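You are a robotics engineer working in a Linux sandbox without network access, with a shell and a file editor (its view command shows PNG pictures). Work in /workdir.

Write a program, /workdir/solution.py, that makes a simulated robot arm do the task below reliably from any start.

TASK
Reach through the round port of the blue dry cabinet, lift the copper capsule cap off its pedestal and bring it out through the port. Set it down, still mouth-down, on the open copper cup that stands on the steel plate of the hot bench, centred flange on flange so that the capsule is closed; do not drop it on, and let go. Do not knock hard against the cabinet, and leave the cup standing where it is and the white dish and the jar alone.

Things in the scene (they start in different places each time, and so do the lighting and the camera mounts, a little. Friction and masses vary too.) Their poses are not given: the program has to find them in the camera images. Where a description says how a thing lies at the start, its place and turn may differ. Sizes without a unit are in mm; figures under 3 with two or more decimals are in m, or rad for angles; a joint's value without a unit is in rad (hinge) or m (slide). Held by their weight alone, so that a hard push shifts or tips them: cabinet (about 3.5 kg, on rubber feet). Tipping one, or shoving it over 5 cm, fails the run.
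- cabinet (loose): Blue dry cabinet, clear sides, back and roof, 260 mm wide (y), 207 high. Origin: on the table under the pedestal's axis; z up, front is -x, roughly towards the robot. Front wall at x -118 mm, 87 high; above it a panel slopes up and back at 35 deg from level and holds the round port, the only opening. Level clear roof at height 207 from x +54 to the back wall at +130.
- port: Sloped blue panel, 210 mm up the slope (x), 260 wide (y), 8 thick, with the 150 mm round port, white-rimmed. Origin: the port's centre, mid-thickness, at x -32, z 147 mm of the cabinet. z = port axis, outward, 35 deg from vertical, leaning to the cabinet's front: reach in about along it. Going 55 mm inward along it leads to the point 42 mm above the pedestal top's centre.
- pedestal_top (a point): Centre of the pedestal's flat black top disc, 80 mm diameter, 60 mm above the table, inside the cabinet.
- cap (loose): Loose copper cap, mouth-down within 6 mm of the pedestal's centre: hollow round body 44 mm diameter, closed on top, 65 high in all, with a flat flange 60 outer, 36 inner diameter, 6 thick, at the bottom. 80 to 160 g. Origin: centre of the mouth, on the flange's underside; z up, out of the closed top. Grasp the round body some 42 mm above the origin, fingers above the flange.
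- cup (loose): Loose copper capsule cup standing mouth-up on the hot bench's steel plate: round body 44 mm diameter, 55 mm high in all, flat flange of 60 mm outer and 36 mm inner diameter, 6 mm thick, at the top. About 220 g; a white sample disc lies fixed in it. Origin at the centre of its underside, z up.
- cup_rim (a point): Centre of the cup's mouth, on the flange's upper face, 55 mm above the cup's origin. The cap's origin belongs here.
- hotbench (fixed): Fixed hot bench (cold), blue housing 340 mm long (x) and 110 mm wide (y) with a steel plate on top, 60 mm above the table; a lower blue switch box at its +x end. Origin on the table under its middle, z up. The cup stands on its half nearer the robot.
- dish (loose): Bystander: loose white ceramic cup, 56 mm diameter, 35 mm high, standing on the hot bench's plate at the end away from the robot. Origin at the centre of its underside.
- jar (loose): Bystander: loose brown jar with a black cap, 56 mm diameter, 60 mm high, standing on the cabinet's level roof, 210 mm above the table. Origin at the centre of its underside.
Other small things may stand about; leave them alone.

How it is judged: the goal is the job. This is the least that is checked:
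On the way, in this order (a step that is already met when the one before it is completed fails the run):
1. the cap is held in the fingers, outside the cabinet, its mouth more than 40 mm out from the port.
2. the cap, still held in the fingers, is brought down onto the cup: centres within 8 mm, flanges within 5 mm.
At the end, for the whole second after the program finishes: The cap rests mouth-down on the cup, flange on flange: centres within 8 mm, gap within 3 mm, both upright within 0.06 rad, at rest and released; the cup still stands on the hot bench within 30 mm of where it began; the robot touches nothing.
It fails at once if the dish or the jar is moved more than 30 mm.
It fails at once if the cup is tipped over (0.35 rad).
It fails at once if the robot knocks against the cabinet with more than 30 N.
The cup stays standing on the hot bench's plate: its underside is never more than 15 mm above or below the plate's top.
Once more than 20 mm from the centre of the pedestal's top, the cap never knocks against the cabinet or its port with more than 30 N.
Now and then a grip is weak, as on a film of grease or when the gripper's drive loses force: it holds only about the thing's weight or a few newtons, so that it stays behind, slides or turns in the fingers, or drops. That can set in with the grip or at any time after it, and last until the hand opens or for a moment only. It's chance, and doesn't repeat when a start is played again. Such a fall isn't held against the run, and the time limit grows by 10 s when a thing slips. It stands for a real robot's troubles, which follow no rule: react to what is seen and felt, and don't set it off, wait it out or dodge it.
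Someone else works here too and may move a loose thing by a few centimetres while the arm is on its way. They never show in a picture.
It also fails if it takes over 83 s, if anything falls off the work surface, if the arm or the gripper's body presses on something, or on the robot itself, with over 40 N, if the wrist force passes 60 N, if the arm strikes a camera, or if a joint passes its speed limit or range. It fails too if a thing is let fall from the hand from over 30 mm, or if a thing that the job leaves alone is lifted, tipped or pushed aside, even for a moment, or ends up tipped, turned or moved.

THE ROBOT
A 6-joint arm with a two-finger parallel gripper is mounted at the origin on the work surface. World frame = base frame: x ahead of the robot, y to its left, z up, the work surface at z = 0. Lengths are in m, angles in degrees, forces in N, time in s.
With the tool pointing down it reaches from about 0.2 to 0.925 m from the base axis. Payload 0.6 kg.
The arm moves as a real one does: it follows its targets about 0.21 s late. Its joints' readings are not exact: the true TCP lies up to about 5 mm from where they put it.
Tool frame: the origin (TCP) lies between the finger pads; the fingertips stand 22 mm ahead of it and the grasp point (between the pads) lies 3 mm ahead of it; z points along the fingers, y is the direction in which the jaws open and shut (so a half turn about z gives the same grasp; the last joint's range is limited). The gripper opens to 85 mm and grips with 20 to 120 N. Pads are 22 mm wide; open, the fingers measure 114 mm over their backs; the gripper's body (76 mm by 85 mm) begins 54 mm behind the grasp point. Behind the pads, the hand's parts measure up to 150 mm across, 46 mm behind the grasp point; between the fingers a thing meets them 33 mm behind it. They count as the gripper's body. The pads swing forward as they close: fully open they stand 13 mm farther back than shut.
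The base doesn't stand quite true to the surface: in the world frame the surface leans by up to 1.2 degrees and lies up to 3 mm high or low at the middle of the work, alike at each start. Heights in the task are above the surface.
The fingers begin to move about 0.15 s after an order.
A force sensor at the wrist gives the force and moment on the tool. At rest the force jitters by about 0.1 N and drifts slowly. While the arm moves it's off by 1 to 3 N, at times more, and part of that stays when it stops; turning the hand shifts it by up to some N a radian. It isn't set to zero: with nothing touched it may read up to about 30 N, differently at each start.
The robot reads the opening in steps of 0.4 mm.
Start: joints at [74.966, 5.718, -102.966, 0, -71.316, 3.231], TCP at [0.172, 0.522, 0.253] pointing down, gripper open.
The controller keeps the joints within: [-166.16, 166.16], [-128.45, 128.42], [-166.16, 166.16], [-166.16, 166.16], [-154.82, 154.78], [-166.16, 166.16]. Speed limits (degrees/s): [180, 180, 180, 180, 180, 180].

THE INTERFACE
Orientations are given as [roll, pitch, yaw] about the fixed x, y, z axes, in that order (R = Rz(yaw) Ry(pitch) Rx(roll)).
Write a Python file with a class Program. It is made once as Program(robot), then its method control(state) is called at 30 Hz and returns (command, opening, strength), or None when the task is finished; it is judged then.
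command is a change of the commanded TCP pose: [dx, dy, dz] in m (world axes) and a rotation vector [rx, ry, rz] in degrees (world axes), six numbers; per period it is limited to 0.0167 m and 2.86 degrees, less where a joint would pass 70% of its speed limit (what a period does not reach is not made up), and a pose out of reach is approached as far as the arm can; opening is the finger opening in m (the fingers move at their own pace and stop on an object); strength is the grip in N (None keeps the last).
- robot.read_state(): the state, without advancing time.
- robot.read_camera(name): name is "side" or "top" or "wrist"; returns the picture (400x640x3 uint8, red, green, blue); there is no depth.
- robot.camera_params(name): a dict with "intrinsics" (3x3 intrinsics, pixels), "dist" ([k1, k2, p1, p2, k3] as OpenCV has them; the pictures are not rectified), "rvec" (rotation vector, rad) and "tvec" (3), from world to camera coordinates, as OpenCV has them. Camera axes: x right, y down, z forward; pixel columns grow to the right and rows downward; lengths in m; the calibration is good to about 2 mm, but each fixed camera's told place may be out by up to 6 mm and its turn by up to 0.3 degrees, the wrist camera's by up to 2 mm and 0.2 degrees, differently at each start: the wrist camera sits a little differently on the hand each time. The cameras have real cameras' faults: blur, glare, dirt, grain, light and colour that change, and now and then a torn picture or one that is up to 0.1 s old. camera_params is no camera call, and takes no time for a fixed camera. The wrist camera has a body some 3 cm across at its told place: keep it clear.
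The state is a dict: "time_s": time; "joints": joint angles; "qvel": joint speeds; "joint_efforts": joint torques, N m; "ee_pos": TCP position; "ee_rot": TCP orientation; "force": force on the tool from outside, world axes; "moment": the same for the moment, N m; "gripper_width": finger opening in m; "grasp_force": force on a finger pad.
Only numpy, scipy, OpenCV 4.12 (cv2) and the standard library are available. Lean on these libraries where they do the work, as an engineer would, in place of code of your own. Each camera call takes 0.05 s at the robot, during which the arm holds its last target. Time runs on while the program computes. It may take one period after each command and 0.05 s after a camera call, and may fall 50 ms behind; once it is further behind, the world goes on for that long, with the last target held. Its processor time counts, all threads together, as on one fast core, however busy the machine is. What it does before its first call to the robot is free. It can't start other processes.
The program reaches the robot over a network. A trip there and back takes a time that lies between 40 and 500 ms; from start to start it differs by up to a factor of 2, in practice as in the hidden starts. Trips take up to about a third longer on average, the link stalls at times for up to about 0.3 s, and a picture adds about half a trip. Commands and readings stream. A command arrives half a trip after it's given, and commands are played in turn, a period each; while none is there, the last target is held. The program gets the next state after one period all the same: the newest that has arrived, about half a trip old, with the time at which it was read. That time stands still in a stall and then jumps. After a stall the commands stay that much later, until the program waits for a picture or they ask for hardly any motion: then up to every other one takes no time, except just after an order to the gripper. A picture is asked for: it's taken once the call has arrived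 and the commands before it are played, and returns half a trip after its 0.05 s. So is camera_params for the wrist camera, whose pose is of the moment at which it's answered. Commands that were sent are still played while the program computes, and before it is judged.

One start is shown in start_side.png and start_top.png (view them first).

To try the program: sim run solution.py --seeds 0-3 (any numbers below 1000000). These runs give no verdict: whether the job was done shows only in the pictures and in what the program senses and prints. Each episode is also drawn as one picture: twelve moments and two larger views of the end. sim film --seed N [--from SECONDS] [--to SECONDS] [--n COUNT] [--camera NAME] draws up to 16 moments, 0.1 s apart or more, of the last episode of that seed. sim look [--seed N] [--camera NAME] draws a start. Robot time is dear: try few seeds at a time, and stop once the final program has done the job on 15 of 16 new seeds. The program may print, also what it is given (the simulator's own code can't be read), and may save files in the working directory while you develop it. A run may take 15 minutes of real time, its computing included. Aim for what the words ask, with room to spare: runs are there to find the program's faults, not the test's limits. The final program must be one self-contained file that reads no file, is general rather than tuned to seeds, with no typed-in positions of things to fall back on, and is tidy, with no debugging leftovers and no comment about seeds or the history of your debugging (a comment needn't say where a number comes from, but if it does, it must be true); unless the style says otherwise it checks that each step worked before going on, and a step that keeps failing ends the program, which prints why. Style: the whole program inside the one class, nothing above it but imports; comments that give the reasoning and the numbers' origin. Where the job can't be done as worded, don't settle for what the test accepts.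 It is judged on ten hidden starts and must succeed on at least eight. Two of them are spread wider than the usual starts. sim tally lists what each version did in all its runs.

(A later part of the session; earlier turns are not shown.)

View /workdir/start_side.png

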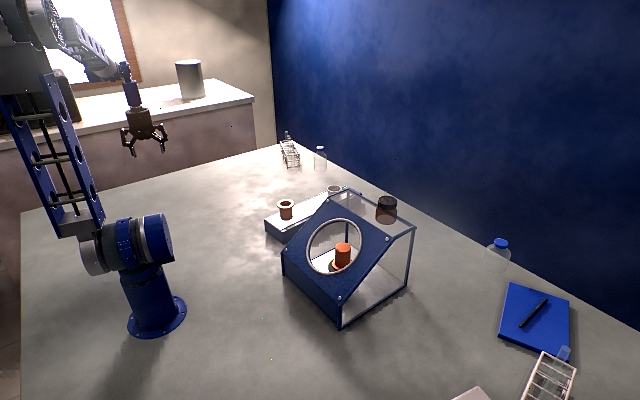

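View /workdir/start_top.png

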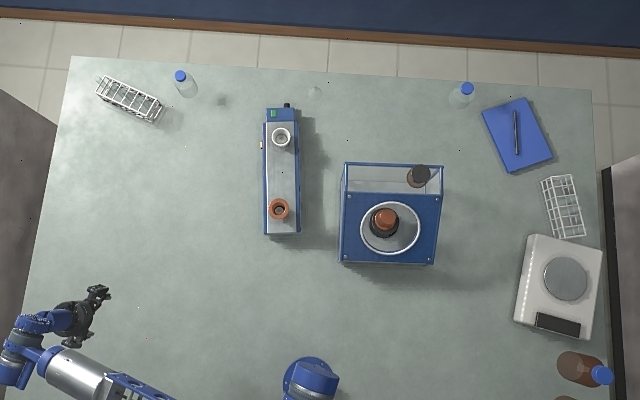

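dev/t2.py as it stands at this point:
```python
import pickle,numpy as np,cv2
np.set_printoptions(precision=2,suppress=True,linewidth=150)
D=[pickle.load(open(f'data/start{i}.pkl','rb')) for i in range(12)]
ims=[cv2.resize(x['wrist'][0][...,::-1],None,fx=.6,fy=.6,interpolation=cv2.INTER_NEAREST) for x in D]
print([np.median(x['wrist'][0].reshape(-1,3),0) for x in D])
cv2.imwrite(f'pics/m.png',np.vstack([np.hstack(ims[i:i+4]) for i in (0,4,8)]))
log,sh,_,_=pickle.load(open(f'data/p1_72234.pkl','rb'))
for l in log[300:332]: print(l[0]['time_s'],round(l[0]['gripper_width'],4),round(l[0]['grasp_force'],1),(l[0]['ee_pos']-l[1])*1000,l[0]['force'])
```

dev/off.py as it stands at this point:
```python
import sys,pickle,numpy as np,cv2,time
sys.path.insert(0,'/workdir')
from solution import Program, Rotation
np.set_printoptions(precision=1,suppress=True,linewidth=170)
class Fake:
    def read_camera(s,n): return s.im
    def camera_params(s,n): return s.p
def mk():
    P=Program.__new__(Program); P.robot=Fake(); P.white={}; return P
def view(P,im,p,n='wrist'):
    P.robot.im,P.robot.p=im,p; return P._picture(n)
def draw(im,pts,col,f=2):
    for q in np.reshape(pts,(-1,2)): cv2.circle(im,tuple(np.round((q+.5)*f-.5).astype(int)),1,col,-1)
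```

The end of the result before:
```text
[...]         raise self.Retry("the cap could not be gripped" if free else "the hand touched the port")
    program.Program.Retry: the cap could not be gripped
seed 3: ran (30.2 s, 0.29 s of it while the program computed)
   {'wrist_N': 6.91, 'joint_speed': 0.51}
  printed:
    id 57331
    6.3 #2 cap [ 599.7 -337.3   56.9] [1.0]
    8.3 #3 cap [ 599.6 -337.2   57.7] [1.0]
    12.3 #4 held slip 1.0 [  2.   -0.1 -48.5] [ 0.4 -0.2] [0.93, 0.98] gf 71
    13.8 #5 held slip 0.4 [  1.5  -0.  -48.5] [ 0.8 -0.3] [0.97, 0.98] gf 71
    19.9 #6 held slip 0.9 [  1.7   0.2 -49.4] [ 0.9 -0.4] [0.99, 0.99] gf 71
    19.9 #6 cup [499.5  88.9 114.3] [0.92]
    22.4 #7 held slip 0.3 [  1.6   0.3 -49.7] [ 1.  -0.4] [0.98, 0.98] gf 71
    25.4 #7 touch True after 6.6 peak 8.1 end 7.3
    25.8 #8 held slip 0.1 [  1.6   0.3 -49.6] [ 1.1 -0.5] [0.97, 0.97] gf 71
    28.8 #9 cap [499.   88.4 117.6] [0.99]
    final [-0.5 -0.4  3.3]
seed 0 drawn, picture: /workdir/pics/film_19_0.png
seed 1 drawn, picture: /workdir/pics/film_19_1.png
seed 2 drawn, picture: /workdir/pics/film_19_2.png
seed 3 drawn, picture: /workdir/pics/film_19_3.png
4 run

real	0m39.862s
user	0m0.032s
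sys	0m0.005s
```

```bash
cd /workdir; cat > dev/show.py <<'E'
from off import *
out=[]
for a in sys.argv[1:]:
    k,ids=a.split(':'); log,sh=pickle.load(open(f'data/r_{k}.pkl','rb')); P=mk()
    for i in map(int,ids.split(',')):
        n,im,p,st,held,fits=sh[i]; I=im[...,::-1].copy()
        from types import SimpleNamespace as N
        R=Rotation.from_rotvec(p['rvec']).as_matrix(); v=N(turn=R,eye=-R.T@p['tvec'],matrix=p['intrinsics'],dist=p['dist'])
        best={}
        for e,shape,f in fits:
            if shape not in best or f['share']>best[shape][1]['share']: best[shape]=(e,f)
        for shape,(e,f) in best.items():
            draw(I,e,(0,255,0),1)
            for q in P._cylinder_pixels(v,shape,f['mouth'],f['axis']).reshape(-1,2): cv2.circle(I,tuple(np.round(q).astype(int)),0,(255,255,0))
        out.append(cv2.putText(I,f'{k}:{i} t={st["time_s"]:.1f}',(5,20),0,.6,(0,255,255),2))
while len(out)%3: out.append(out[0]*0)
cv2.imwrite('pics/m.png',np.vstack([np.hstack(out[i:i+3]) for i in range(0,len(out),3)]))
E
python3 dev/show.py 83440:4,5,6 26914:4,5,6 11776:6,8,9
python3 - <<'E'
import pickle,numpy as np
np.set_printoptions(precision=1,suppress=True)
for k,a,b in ((83440,11,14),(26914,11,19)):
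  log,_=pickle.load(open(f'/workdir/data/r_{k}.pkl','rb'))
  for st,p,o in log[::4]:
    if a<st['time_s']<b: print('%.2f'%st['time_s'],o,'%.1f %.0f'%(st['gripper_width']*1000,st['grasp_force']),st['ee_pos']*1000,(p-st['ee_pos'])*1000,st['force'],np.abs(st['qvel']).max().round(1),st['joints'][4].round())
E
```

View /workdir/pics/m.png

```text
11.07 0.0 50.9 0 [624.8 163.3 108.4] [-0.  -0.  -0.3] [  5.8   9.8 -17. ] 0.1 -27.0
11.16 0.0 42.2 72 [625.2 163.4 108.7] [-0.3 -0.2 -0.6] [  3.7   9.8 -12.1] 0.1 -27.0
11.37 0.0 42.2 71 [625.2 163.4 108.7] [-0.4 -0.2 -0.7] [  5.3   9.7 -16.7] 0.1 -27.0
11.95 0.0 42.2 71 [625.2 163.4 108.8] [-0.4 -0.2 -0.6] [  5.5   9.7 -16.9] 0.1 -27.0
12.07 0.0 42.2 71 [625.2 163.4 108.7] [-0.4 -0.2  1.7] [  5.6   9.6 -16.7] 0.1 -27.0
12.22 0.0 42.6 24 [625.2 163.4 108.7] [-0.4 -0.2  7.5] [  5.2  10.1 -16.8] 0.1 -27.0
12.35 0.0 42.6 23 [625.2 163.4 108.7] [-0.4 -0.2 11. ] [  5.5  10.  -16.9] 0.1 -27.0
12.46 0.0 42.6 22 [625.  163.3 108.6] [-0.2 -0.1 11.4] [  5.5  10.3 -17.4] 3.5 -27.0
12.62 0.0 42.6 17 [624.5 162.3 111.7] [0.3 0.9 8.3] [  5.8   9.8 -17.8] 6.6 -27.0
12.75 0.0 42.6 22 [624.9 162.4 116.7] [-0.1  0.8  3.4] [  5.4   9.6 -17.5] 4.6 -27.0
12.83 0.0 42.6 23 [625.  162.7 118.7] [-0.2  0.5  1.4] [  5.9   9.7 -17.7] 2.8 -27.0
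13.01 0.0 42.6 23 [624.9 163.  119.9] [-0.   0.2  0.1] [  6.2   9.1 -17.9] 0.7 -28.0
13.57 0.0 42.6 23 [624.8 163.2 120.3] [-0.  -0.  -0.4] [  5.7   9.4 -18. ] 0.2 -28.0
13.74 0.0 42.6 23 [624.8 163.2 120.3] [-0.  -0.  -1.7] [  6.    9.3 -18. ] 0.0 -28.0
13.88 0.0 42.6 23 [624.9 163.2 120.4] [-0.  -0.  -4.3] [  5.8   9.4 -18. ] 0.1 -28.0
13.97 0.0 42.6 23 [624.8 163.2 120.4] [-0.  -0.  -6.9] [  5.8   9.3 -18. ] 0.1 -28.0
11.01 0.0 58.1 0 [597.1  96.4 107.5] [-0.  -0.1 -0.5] [ -0.5  -4.2 -14.8] 0.2 -21.0
11.08 0.0 58.1 0 [597.1  96.4 107.4] [-0.  -0.1 -0.4] [ -0.5  -4.3 -14.9] 0.1 -21.0
11.28 0.0 49.8 0 [597.1  96.4 107.4] [-0.  -0.  -0.3] [ -0.5  -4.1 -14.8] 0.1 -21.0
11.41 0.0 42.2 71 [597.5  96.5 107.7] [-0.5 -0.2 -0.7] [ -1.   -4.3 -14.4] 0.1 -21.0
11.47 0.0 42.2 71 [597.5  96.5 107.7] [-0.5 -0.2 -0.7] [ -1.1  -4.5 -14.4] 0.1 -21.0
12.06 0.0 42.2 71 [597.5  96.5 107.7] [-0.5 -0.2 -0. ] [ -0.9  -4.4 -14.6] 0.1 -21.0
12.21 0.0 42.2 71 [597.5  96.5 107.7] [-0.5 -0.2  4.4] [ -0.7  -4.4 -14.6] 0.1 -21.0
12.36 0.0 42.2 71 [597.5  96.5 107.7] [-0.5 -0.2  9.8] [ -0.8  -4.3 -14.6] 0.0 -21.0
12.51 0.0 42.2 71 [597.5  96.6 107.7] [-0.5 -0.2 11.3] [ -0.1  -4.5 -14.2] 1.9 -21.0
12.62 0.0 42.2 71 [596.8  95.9 107.9] [ 0.2  0.5 11.1] [ -0.8  -4.7 -16.6] 7.4 -21.0
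12.73 0.0 42.2 71 [596.3  95.3 110.9] [0.7 1.  8.2] [ -0.   -4.2 -16.4] 9.4 -21.0
12.91 0.0 42.2 71 [597.2  95.9 117.2] [-0.1  0.4  1.8] [ -0.8  -4.  -16.6] 4.7 -22.0
13.03 0.0 42.2 71 [597.2  96.2 118.6] [-0.1  0.2  0.4] [ -0.7  -3.9 -16.4] 1.9 -22.0
13.18 0.0 41.8 71 [597.   96.3 119. ] [0.  0.1 0. ] [ -0.7  -4.2 -16.5] 0.6 -22.0
13.72 0.0 41.8 71 [597.1  96.4 119.3] [-0.  -0.  -0.4] [ -0.7  -4.2 -16.5] 0.0 -22.0
13.90 0.0 41.8 71 [597.1  96.4 119.3] [-0.  -0.  -1.7] [ -0.6  -4.1 -16.6] 0.0 -22.0
14.03 0.0 41.8 71 [597.1  96.4 119.3] [-0.  -0.  -4.3] [ -0.6  -4.2 -16.8] 0.1 -22.0
14.14 0.0 41.8 71 [597.1  96.4 119.3] [-0. -0. -7.] [ -0.7  -4.1 -16.5] 0.1 -22.0
14.30 0.0 41.8 71 [597.3  96.5 119.4] [-0.2 -0.1 -9.7] [ -0.6  -3.7 -16.5] 2.7 -22.0
14.44 0.0 41.8 71 [597.8  97.1 118.4] [ -0.8  -0.7 -10.9] [ -0.6  -4.1 -16. ] 4.4 -22.0
14.57 0.0 41.8 71 [597.4  97.1 115.4] [-0.3 -0.7 -8.4] [ -1.1  -3.5 -16.1] 5.2 -21.0
14.69 0.0 41.8 71 [597.2  96.8 112.7] [-0.1 -0.5 -5.7] [ -0.4  -4.  -16.2] 5.6 -21.0
14.82 0.0 41.8 72 [597.4  96.7 110.5] [-0.4 -0.3 -3.5] [ -1.9  -4.2 -10.9] 5.8 -21.0
14.96 0.0 41.8 72 [598.4  96.8 110.3] [-1.3 -0.5 -3.3] [-3.  -4.3 -7.1] 2.7 -21.0
15.10 0.0 41.8 72 [598.8  96.9 110.3] [-1.8 -0.6 -3.3] [-3.4 -3.8 -6. ] 1.0 -21.0
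15.23 0.0 41.8 72 [598.9  96.9 110.2] [-1.9 -0.6 -3.2] [-3.5 -4.1 -5.7] 0.2 -21.0
15.37 0.0 41.8 72 [599.   96.9 110.2] [-1.9 -0.6 -3.2] [-3.6 -4.  -5.6] 0.1 -21.0
15.49 0.0 41.8 72 [599.   96.9 110.2] [-1.9 -0.6 -3.2] [-3.4 -4.2 -5.5] 0.1 -21.0
15.62 0.0 41.8 72 [599.   96.9 110.2] [-1.9 -0.6 -3.2] [-3.5 -4.1 -5.6] 0.1 -21.0
15.75 0.0 41.8 72 [599.   96.9 110.2] [-1.9 -0.6 -3.2] [-3.5 -4.1 -5.7] 0.1 -21.0
15.87 0.0 41.8 72 [599.   96.9 110.2] [-1.9 -0.6 -3.2] [-3.5 -3.9 -5.6] 0.1 -21.0
16.02 0.0 41.8 72 [599.   96.9 110.2] [-1.9 -0.6 -3.2] [-3.4 -4.3 -5.5] 0.1 -21.0
16.16 0.0 41.8 72 [599.   96.9 110.3] [-1.9 -0.6 -3.2] [-3.5 -4.1 -5.6] 0.0 -21.0
16.30 0.0 41.8 72 [599.   96.9 110.3] [-1.9 -0.6 -3.2] [-3.4 -4.1 -5.6] 0.1 -21.0
16.44 0.0 41.8 72 [599.   96.9 110.2] [-1.9 -0.6 -3.2] [-3.4 -4.1 -5.7] 0.1 -21.0
16.49 0.0 41.8 72 [599.   97.  110.2] [-1.9 -0.6 -3.2] [-3.4 -4.1 -5.7] 0.1 -21.0
16.71 0.0 41.8 72 [599.   96.9 110.3] [-1.9 -0.6 -3.2] [-3.4 -4.1 -5.6] 0.1 -21.0
16.79 0.0 41.8 72 [599.   96.9 110.3] [-1.9 -0.6 -3.2] [-3.3 -4.2 -5.7] 0.1 -21.0
16.93 0.0 41.8 72 [599.   96.9 110.3] [-1.9 -0.6 -3.2] [-3.5 -4.2 -5.7] 0.1 -21.0
17.07 0.0 41.8 72 [599.   96.9 110.2] [-1.9 -0.6 -3.2] [-3.4 -4.2 -5.6] 0.1 -21.0
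17.19 0.0 41.8 72 [599.   96.9 110.3] [-1.9 -0.6 -3.2] [-3.4 -4.2 -5.6] 0.1 -21.0
17.32 0.0 41.8 72 [599.   96.9 110.2] [-1.9 -0.6 -3.2] [-3.4 -4.1 -5.7] 0.1 -21.0
17.43 0.0 41.8 72 [599.   96.9 110.2] [-1.9 -0.6 -3.2] [-3.6 -4.2 -5.7] 0.1 -21.0
17.62 0.058 41.8 72 [599.   96.9 110.2] [0. 0. 0.] [-3.5 -4.2 -5.7] 0.1 -21.0
17.70 0.058 41.8 72 [599.   96.9 110.2] [0. 0. 0.] [-3.4 -4.2 -5.8] 0.1 -21.0
17.90 0.058 41.8 72 [599.   96.9 110.2] [ 0. -0.  0.] [-3.5 -4.1 -5.7] 0.1 -21.0
18.04 0.058 42.2 39 [599.   97.  110.2] [ 0. -0.  0.] [-1.  -3.7 -9.9] 0.6 -21.0
18.09 0.058 49.0 0 [598.4  96.8 109.2] [0.6 0.2 1. ] [ -0.6  -3.4 -14.1] 1.2 -21.0
18.29 0.0 58.1 0 [597.1  96.4 107.1] [1.9 0.6 3.1] [ -0.4  -3.6 -14.4] 0.2 -21.0
18.38 0.0 58.1 0 [597.1  96.4 107.1] [1.9 0.6 3.2] [ -0.5  -3.5 -14.4] 0.1 -21.0
18.56 0.0 58.1 0 [597.   96.4 107.1] [1.9 0.6 3.2] [ -0.6  -3.5 -14.4] 0.1 -21.0
18.67 0.0 56.5 0 [597.   96.4 107. ] [1.9 0.6 3.2] [ -0.4  -3.4 -14.4] 0.1 -21.0
18.81 0.0 41.8 73 [597.3  96.5 107.3] [1.7 0.5 2.9] [ -0.6  -3.5 -12.3] 0.2 -21.0
18.97 0.0 41.8 73 [597.3  96.5 107.3] [1.7 0.5 2.9] [ -0.7  -3.3 -12.1] 0.0 -21.0
```

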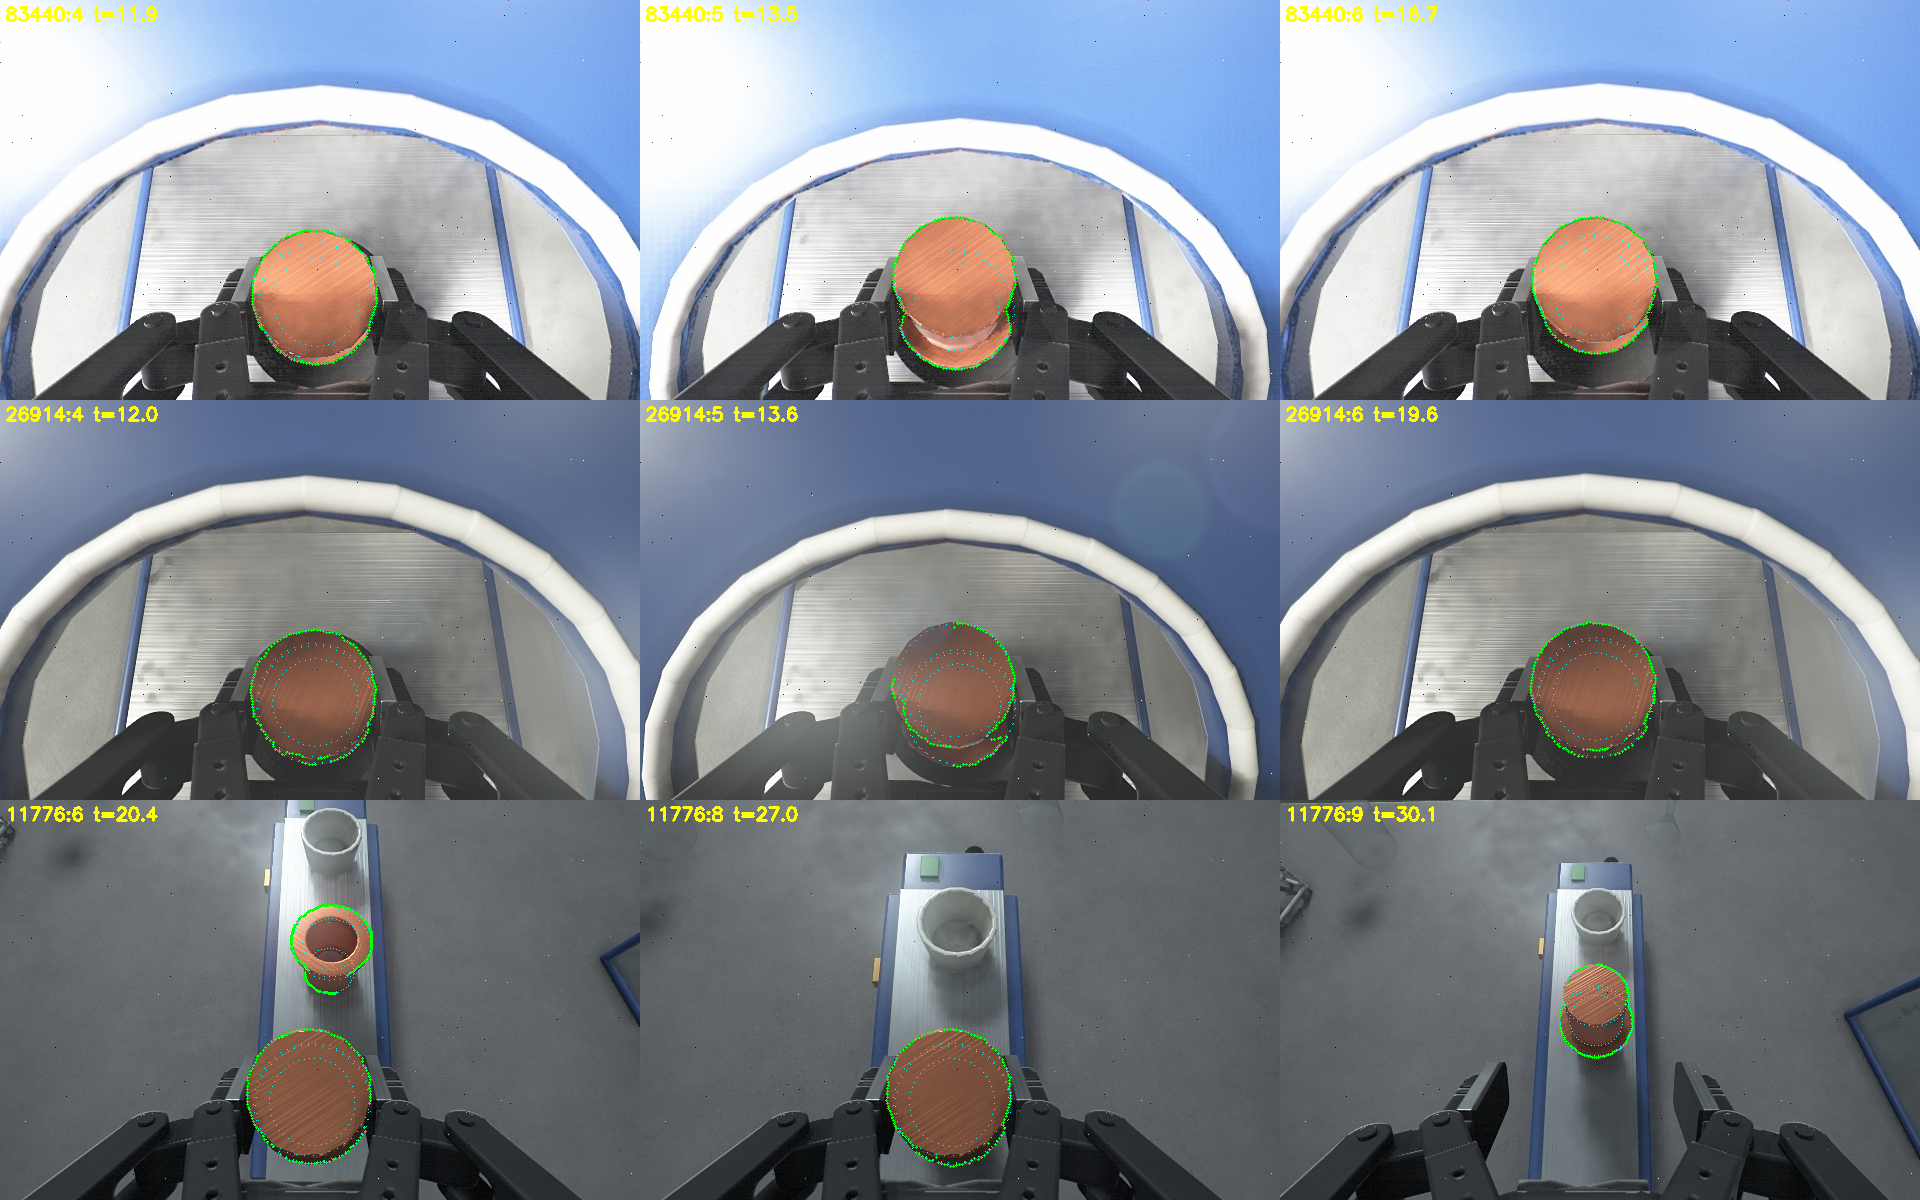

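```bash
cd /workdir; cat > dev/t5.py <<'E'
from off import *
log,sh=pickle.load(open('data/r_26914.pkl','rb')); P=mk(); A=[];B=[];C=[]
for i,x in enumerate(sh):
    v=view(P,x[1],x[2],x[0])
    if i in (4,5,6,7):
        c=(slice(200,400),slice(230,400))
        A.append(cv2.resize(np.clip((x[1][c][...,::-1]-40.)*2,0,255).astype(np.uint8),None,fx=2.8,fy=2.8,interpolation=cv2.INTER_CUBIC))
        B.append(cv2.resize(cv2.applyColorMap(np.clip(v.warmth[c]*600+60,0,255).astype(np.uint8),cv2.COLORMAP_TURBO),None,fx=2.8,fy=2.8))
        r,g,b=cv2.split(cv2.GaussianBlur(cv2.medianBlur(x[1],3).astype(np.float32),(0,0),.8)/P.white['wrist'])
        C.append(cv2.resize(cv2.applyColorMap(np.clip(((r-g)/(r+g+20))[c]*900+60,0,255).astype(np.uint8),cv2.COLORMAP_TURBO),None,fx=2.8,fy=2.8))
        print(P.white['wrist']*100,x[3]['moment']*1000,x[3]['force'])
cv2.imwrite('pics/m.png',np.vstack([np.hstack(A),np.hstack(B),np.hstack(C)]))
E
python3 dev/t5.py
```

View /workdir/pics/m.png

```text
Traceback (most recent call last):
  File "/workdir/dev/t5.py", line 4, in <module>
    v=view(P,x[1],x[2],x[0])
  File "/workdir/dev/off.py", line 11, in view
    P.robot.im,P.robot.p=im,p; return P._picture(n)
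                                      ~~~~~~~~~~^^^
  File "/workdir/solution.py", line 92, in _picture
    self.state = self.robot.read_state()
                 ^^^^^^^^^^^^^^^^^^^^^
AttributeError: 'Fake' object has no attribute 'read_state'
```

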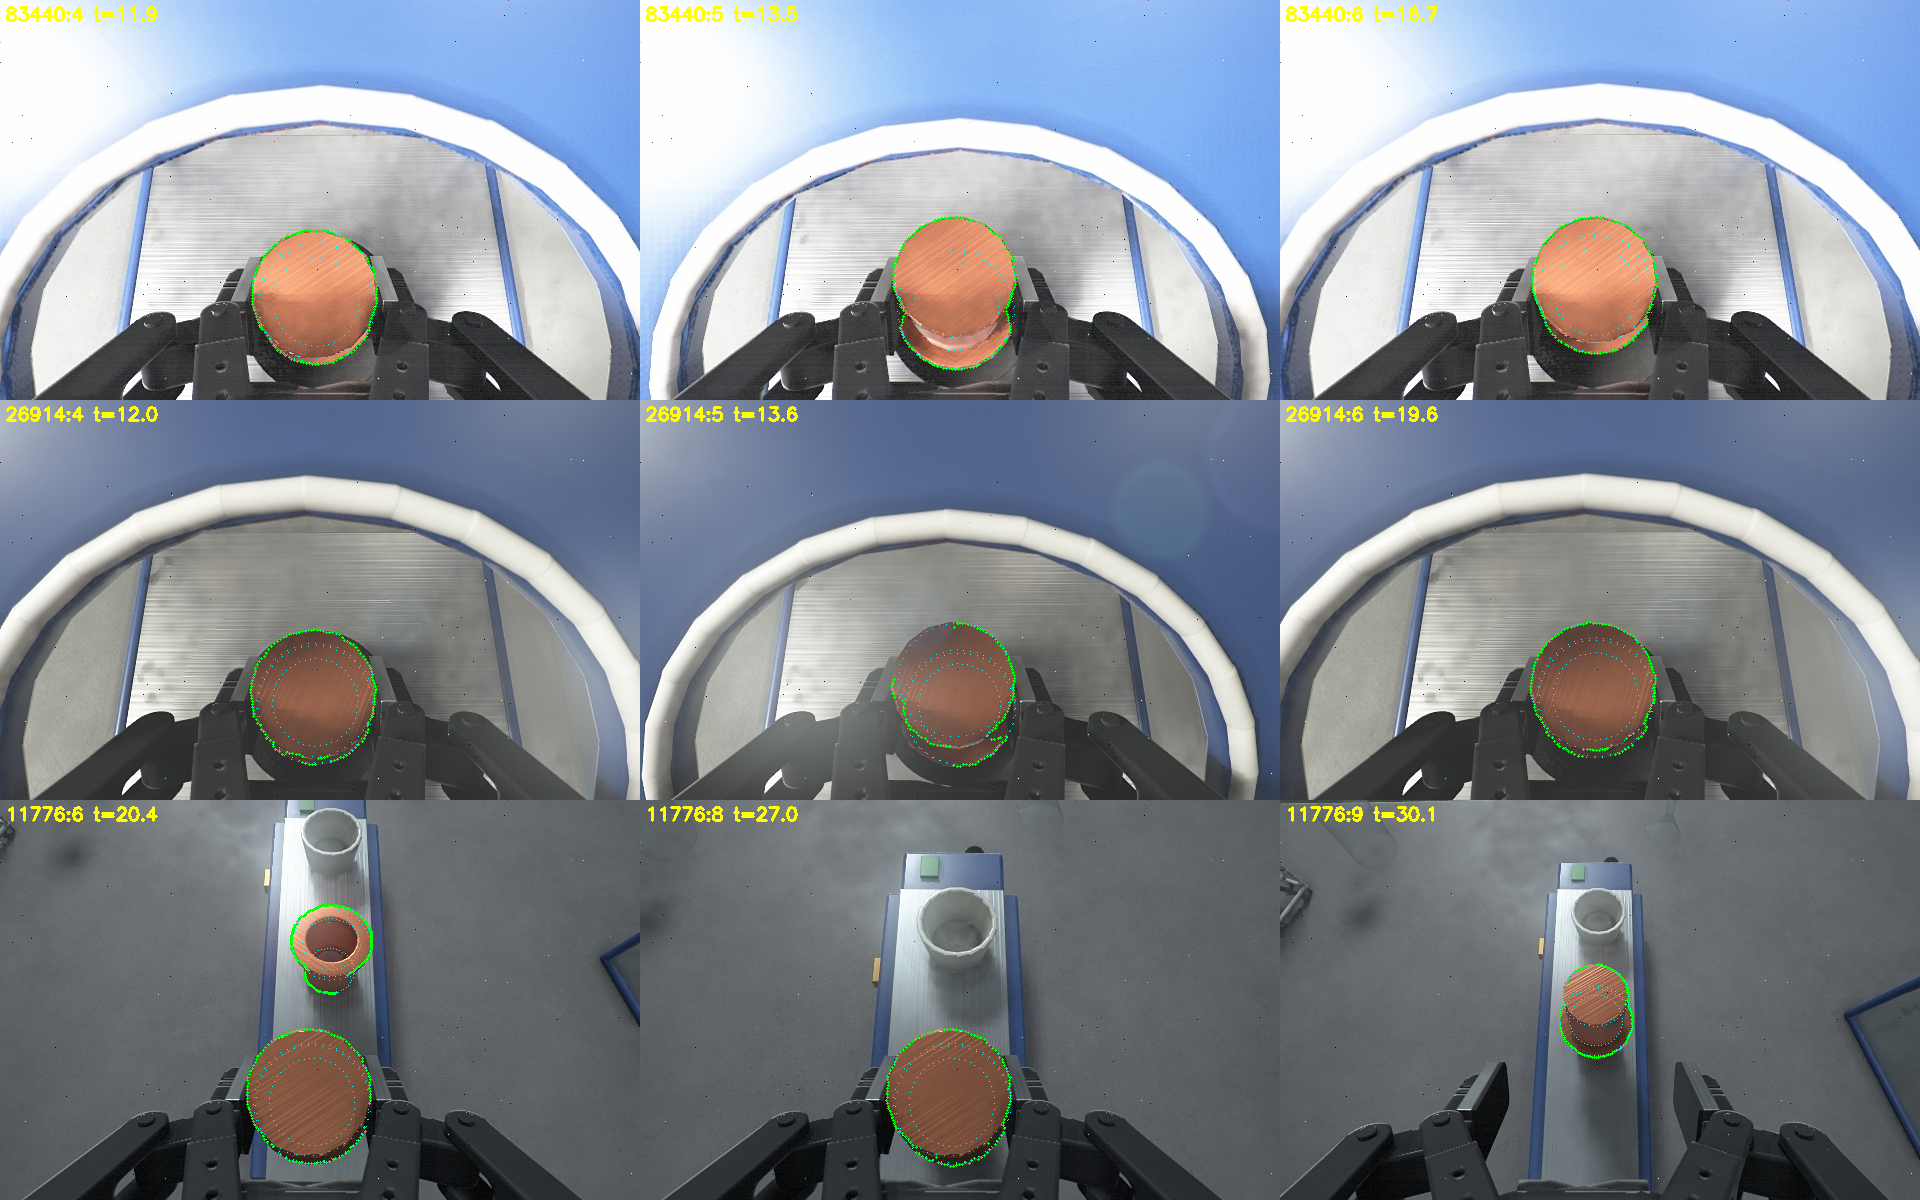

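```bash
cd /workdir; python3 - <<'E'
s=open('dev/off.py').read()
s=s.replace("class Fake:\n","class Fake:\n    def read_state(s): return s.st\n").replace("n='wrist'):\n","n='wrist',st=dict(ee_pos=[0,0,0],ee_rot=[0,0,0])):\n    P.robot.st=st; P.mount=None\n")
open('dev/off.py','w').write(s)
E
python3 dev/t5.py
```

View /workdir/pics/m.png

```text
[100.7 101.2  98.1] [317.3 223.5  30.9] [ -0.7  -4.4 -14.5]
[100.4 101.   98.6] [311.9 387.9  41.3] [ -0.6  -4.2 -16.5]
[100.7 101.1  98.2] [466.9 -31.  113.2] [ -0.4  -2.7 -12.5]
[100.6 100.9  98.5] [344.3 388.5  13.3] [ -0.7  -4.1 -16.6]
```

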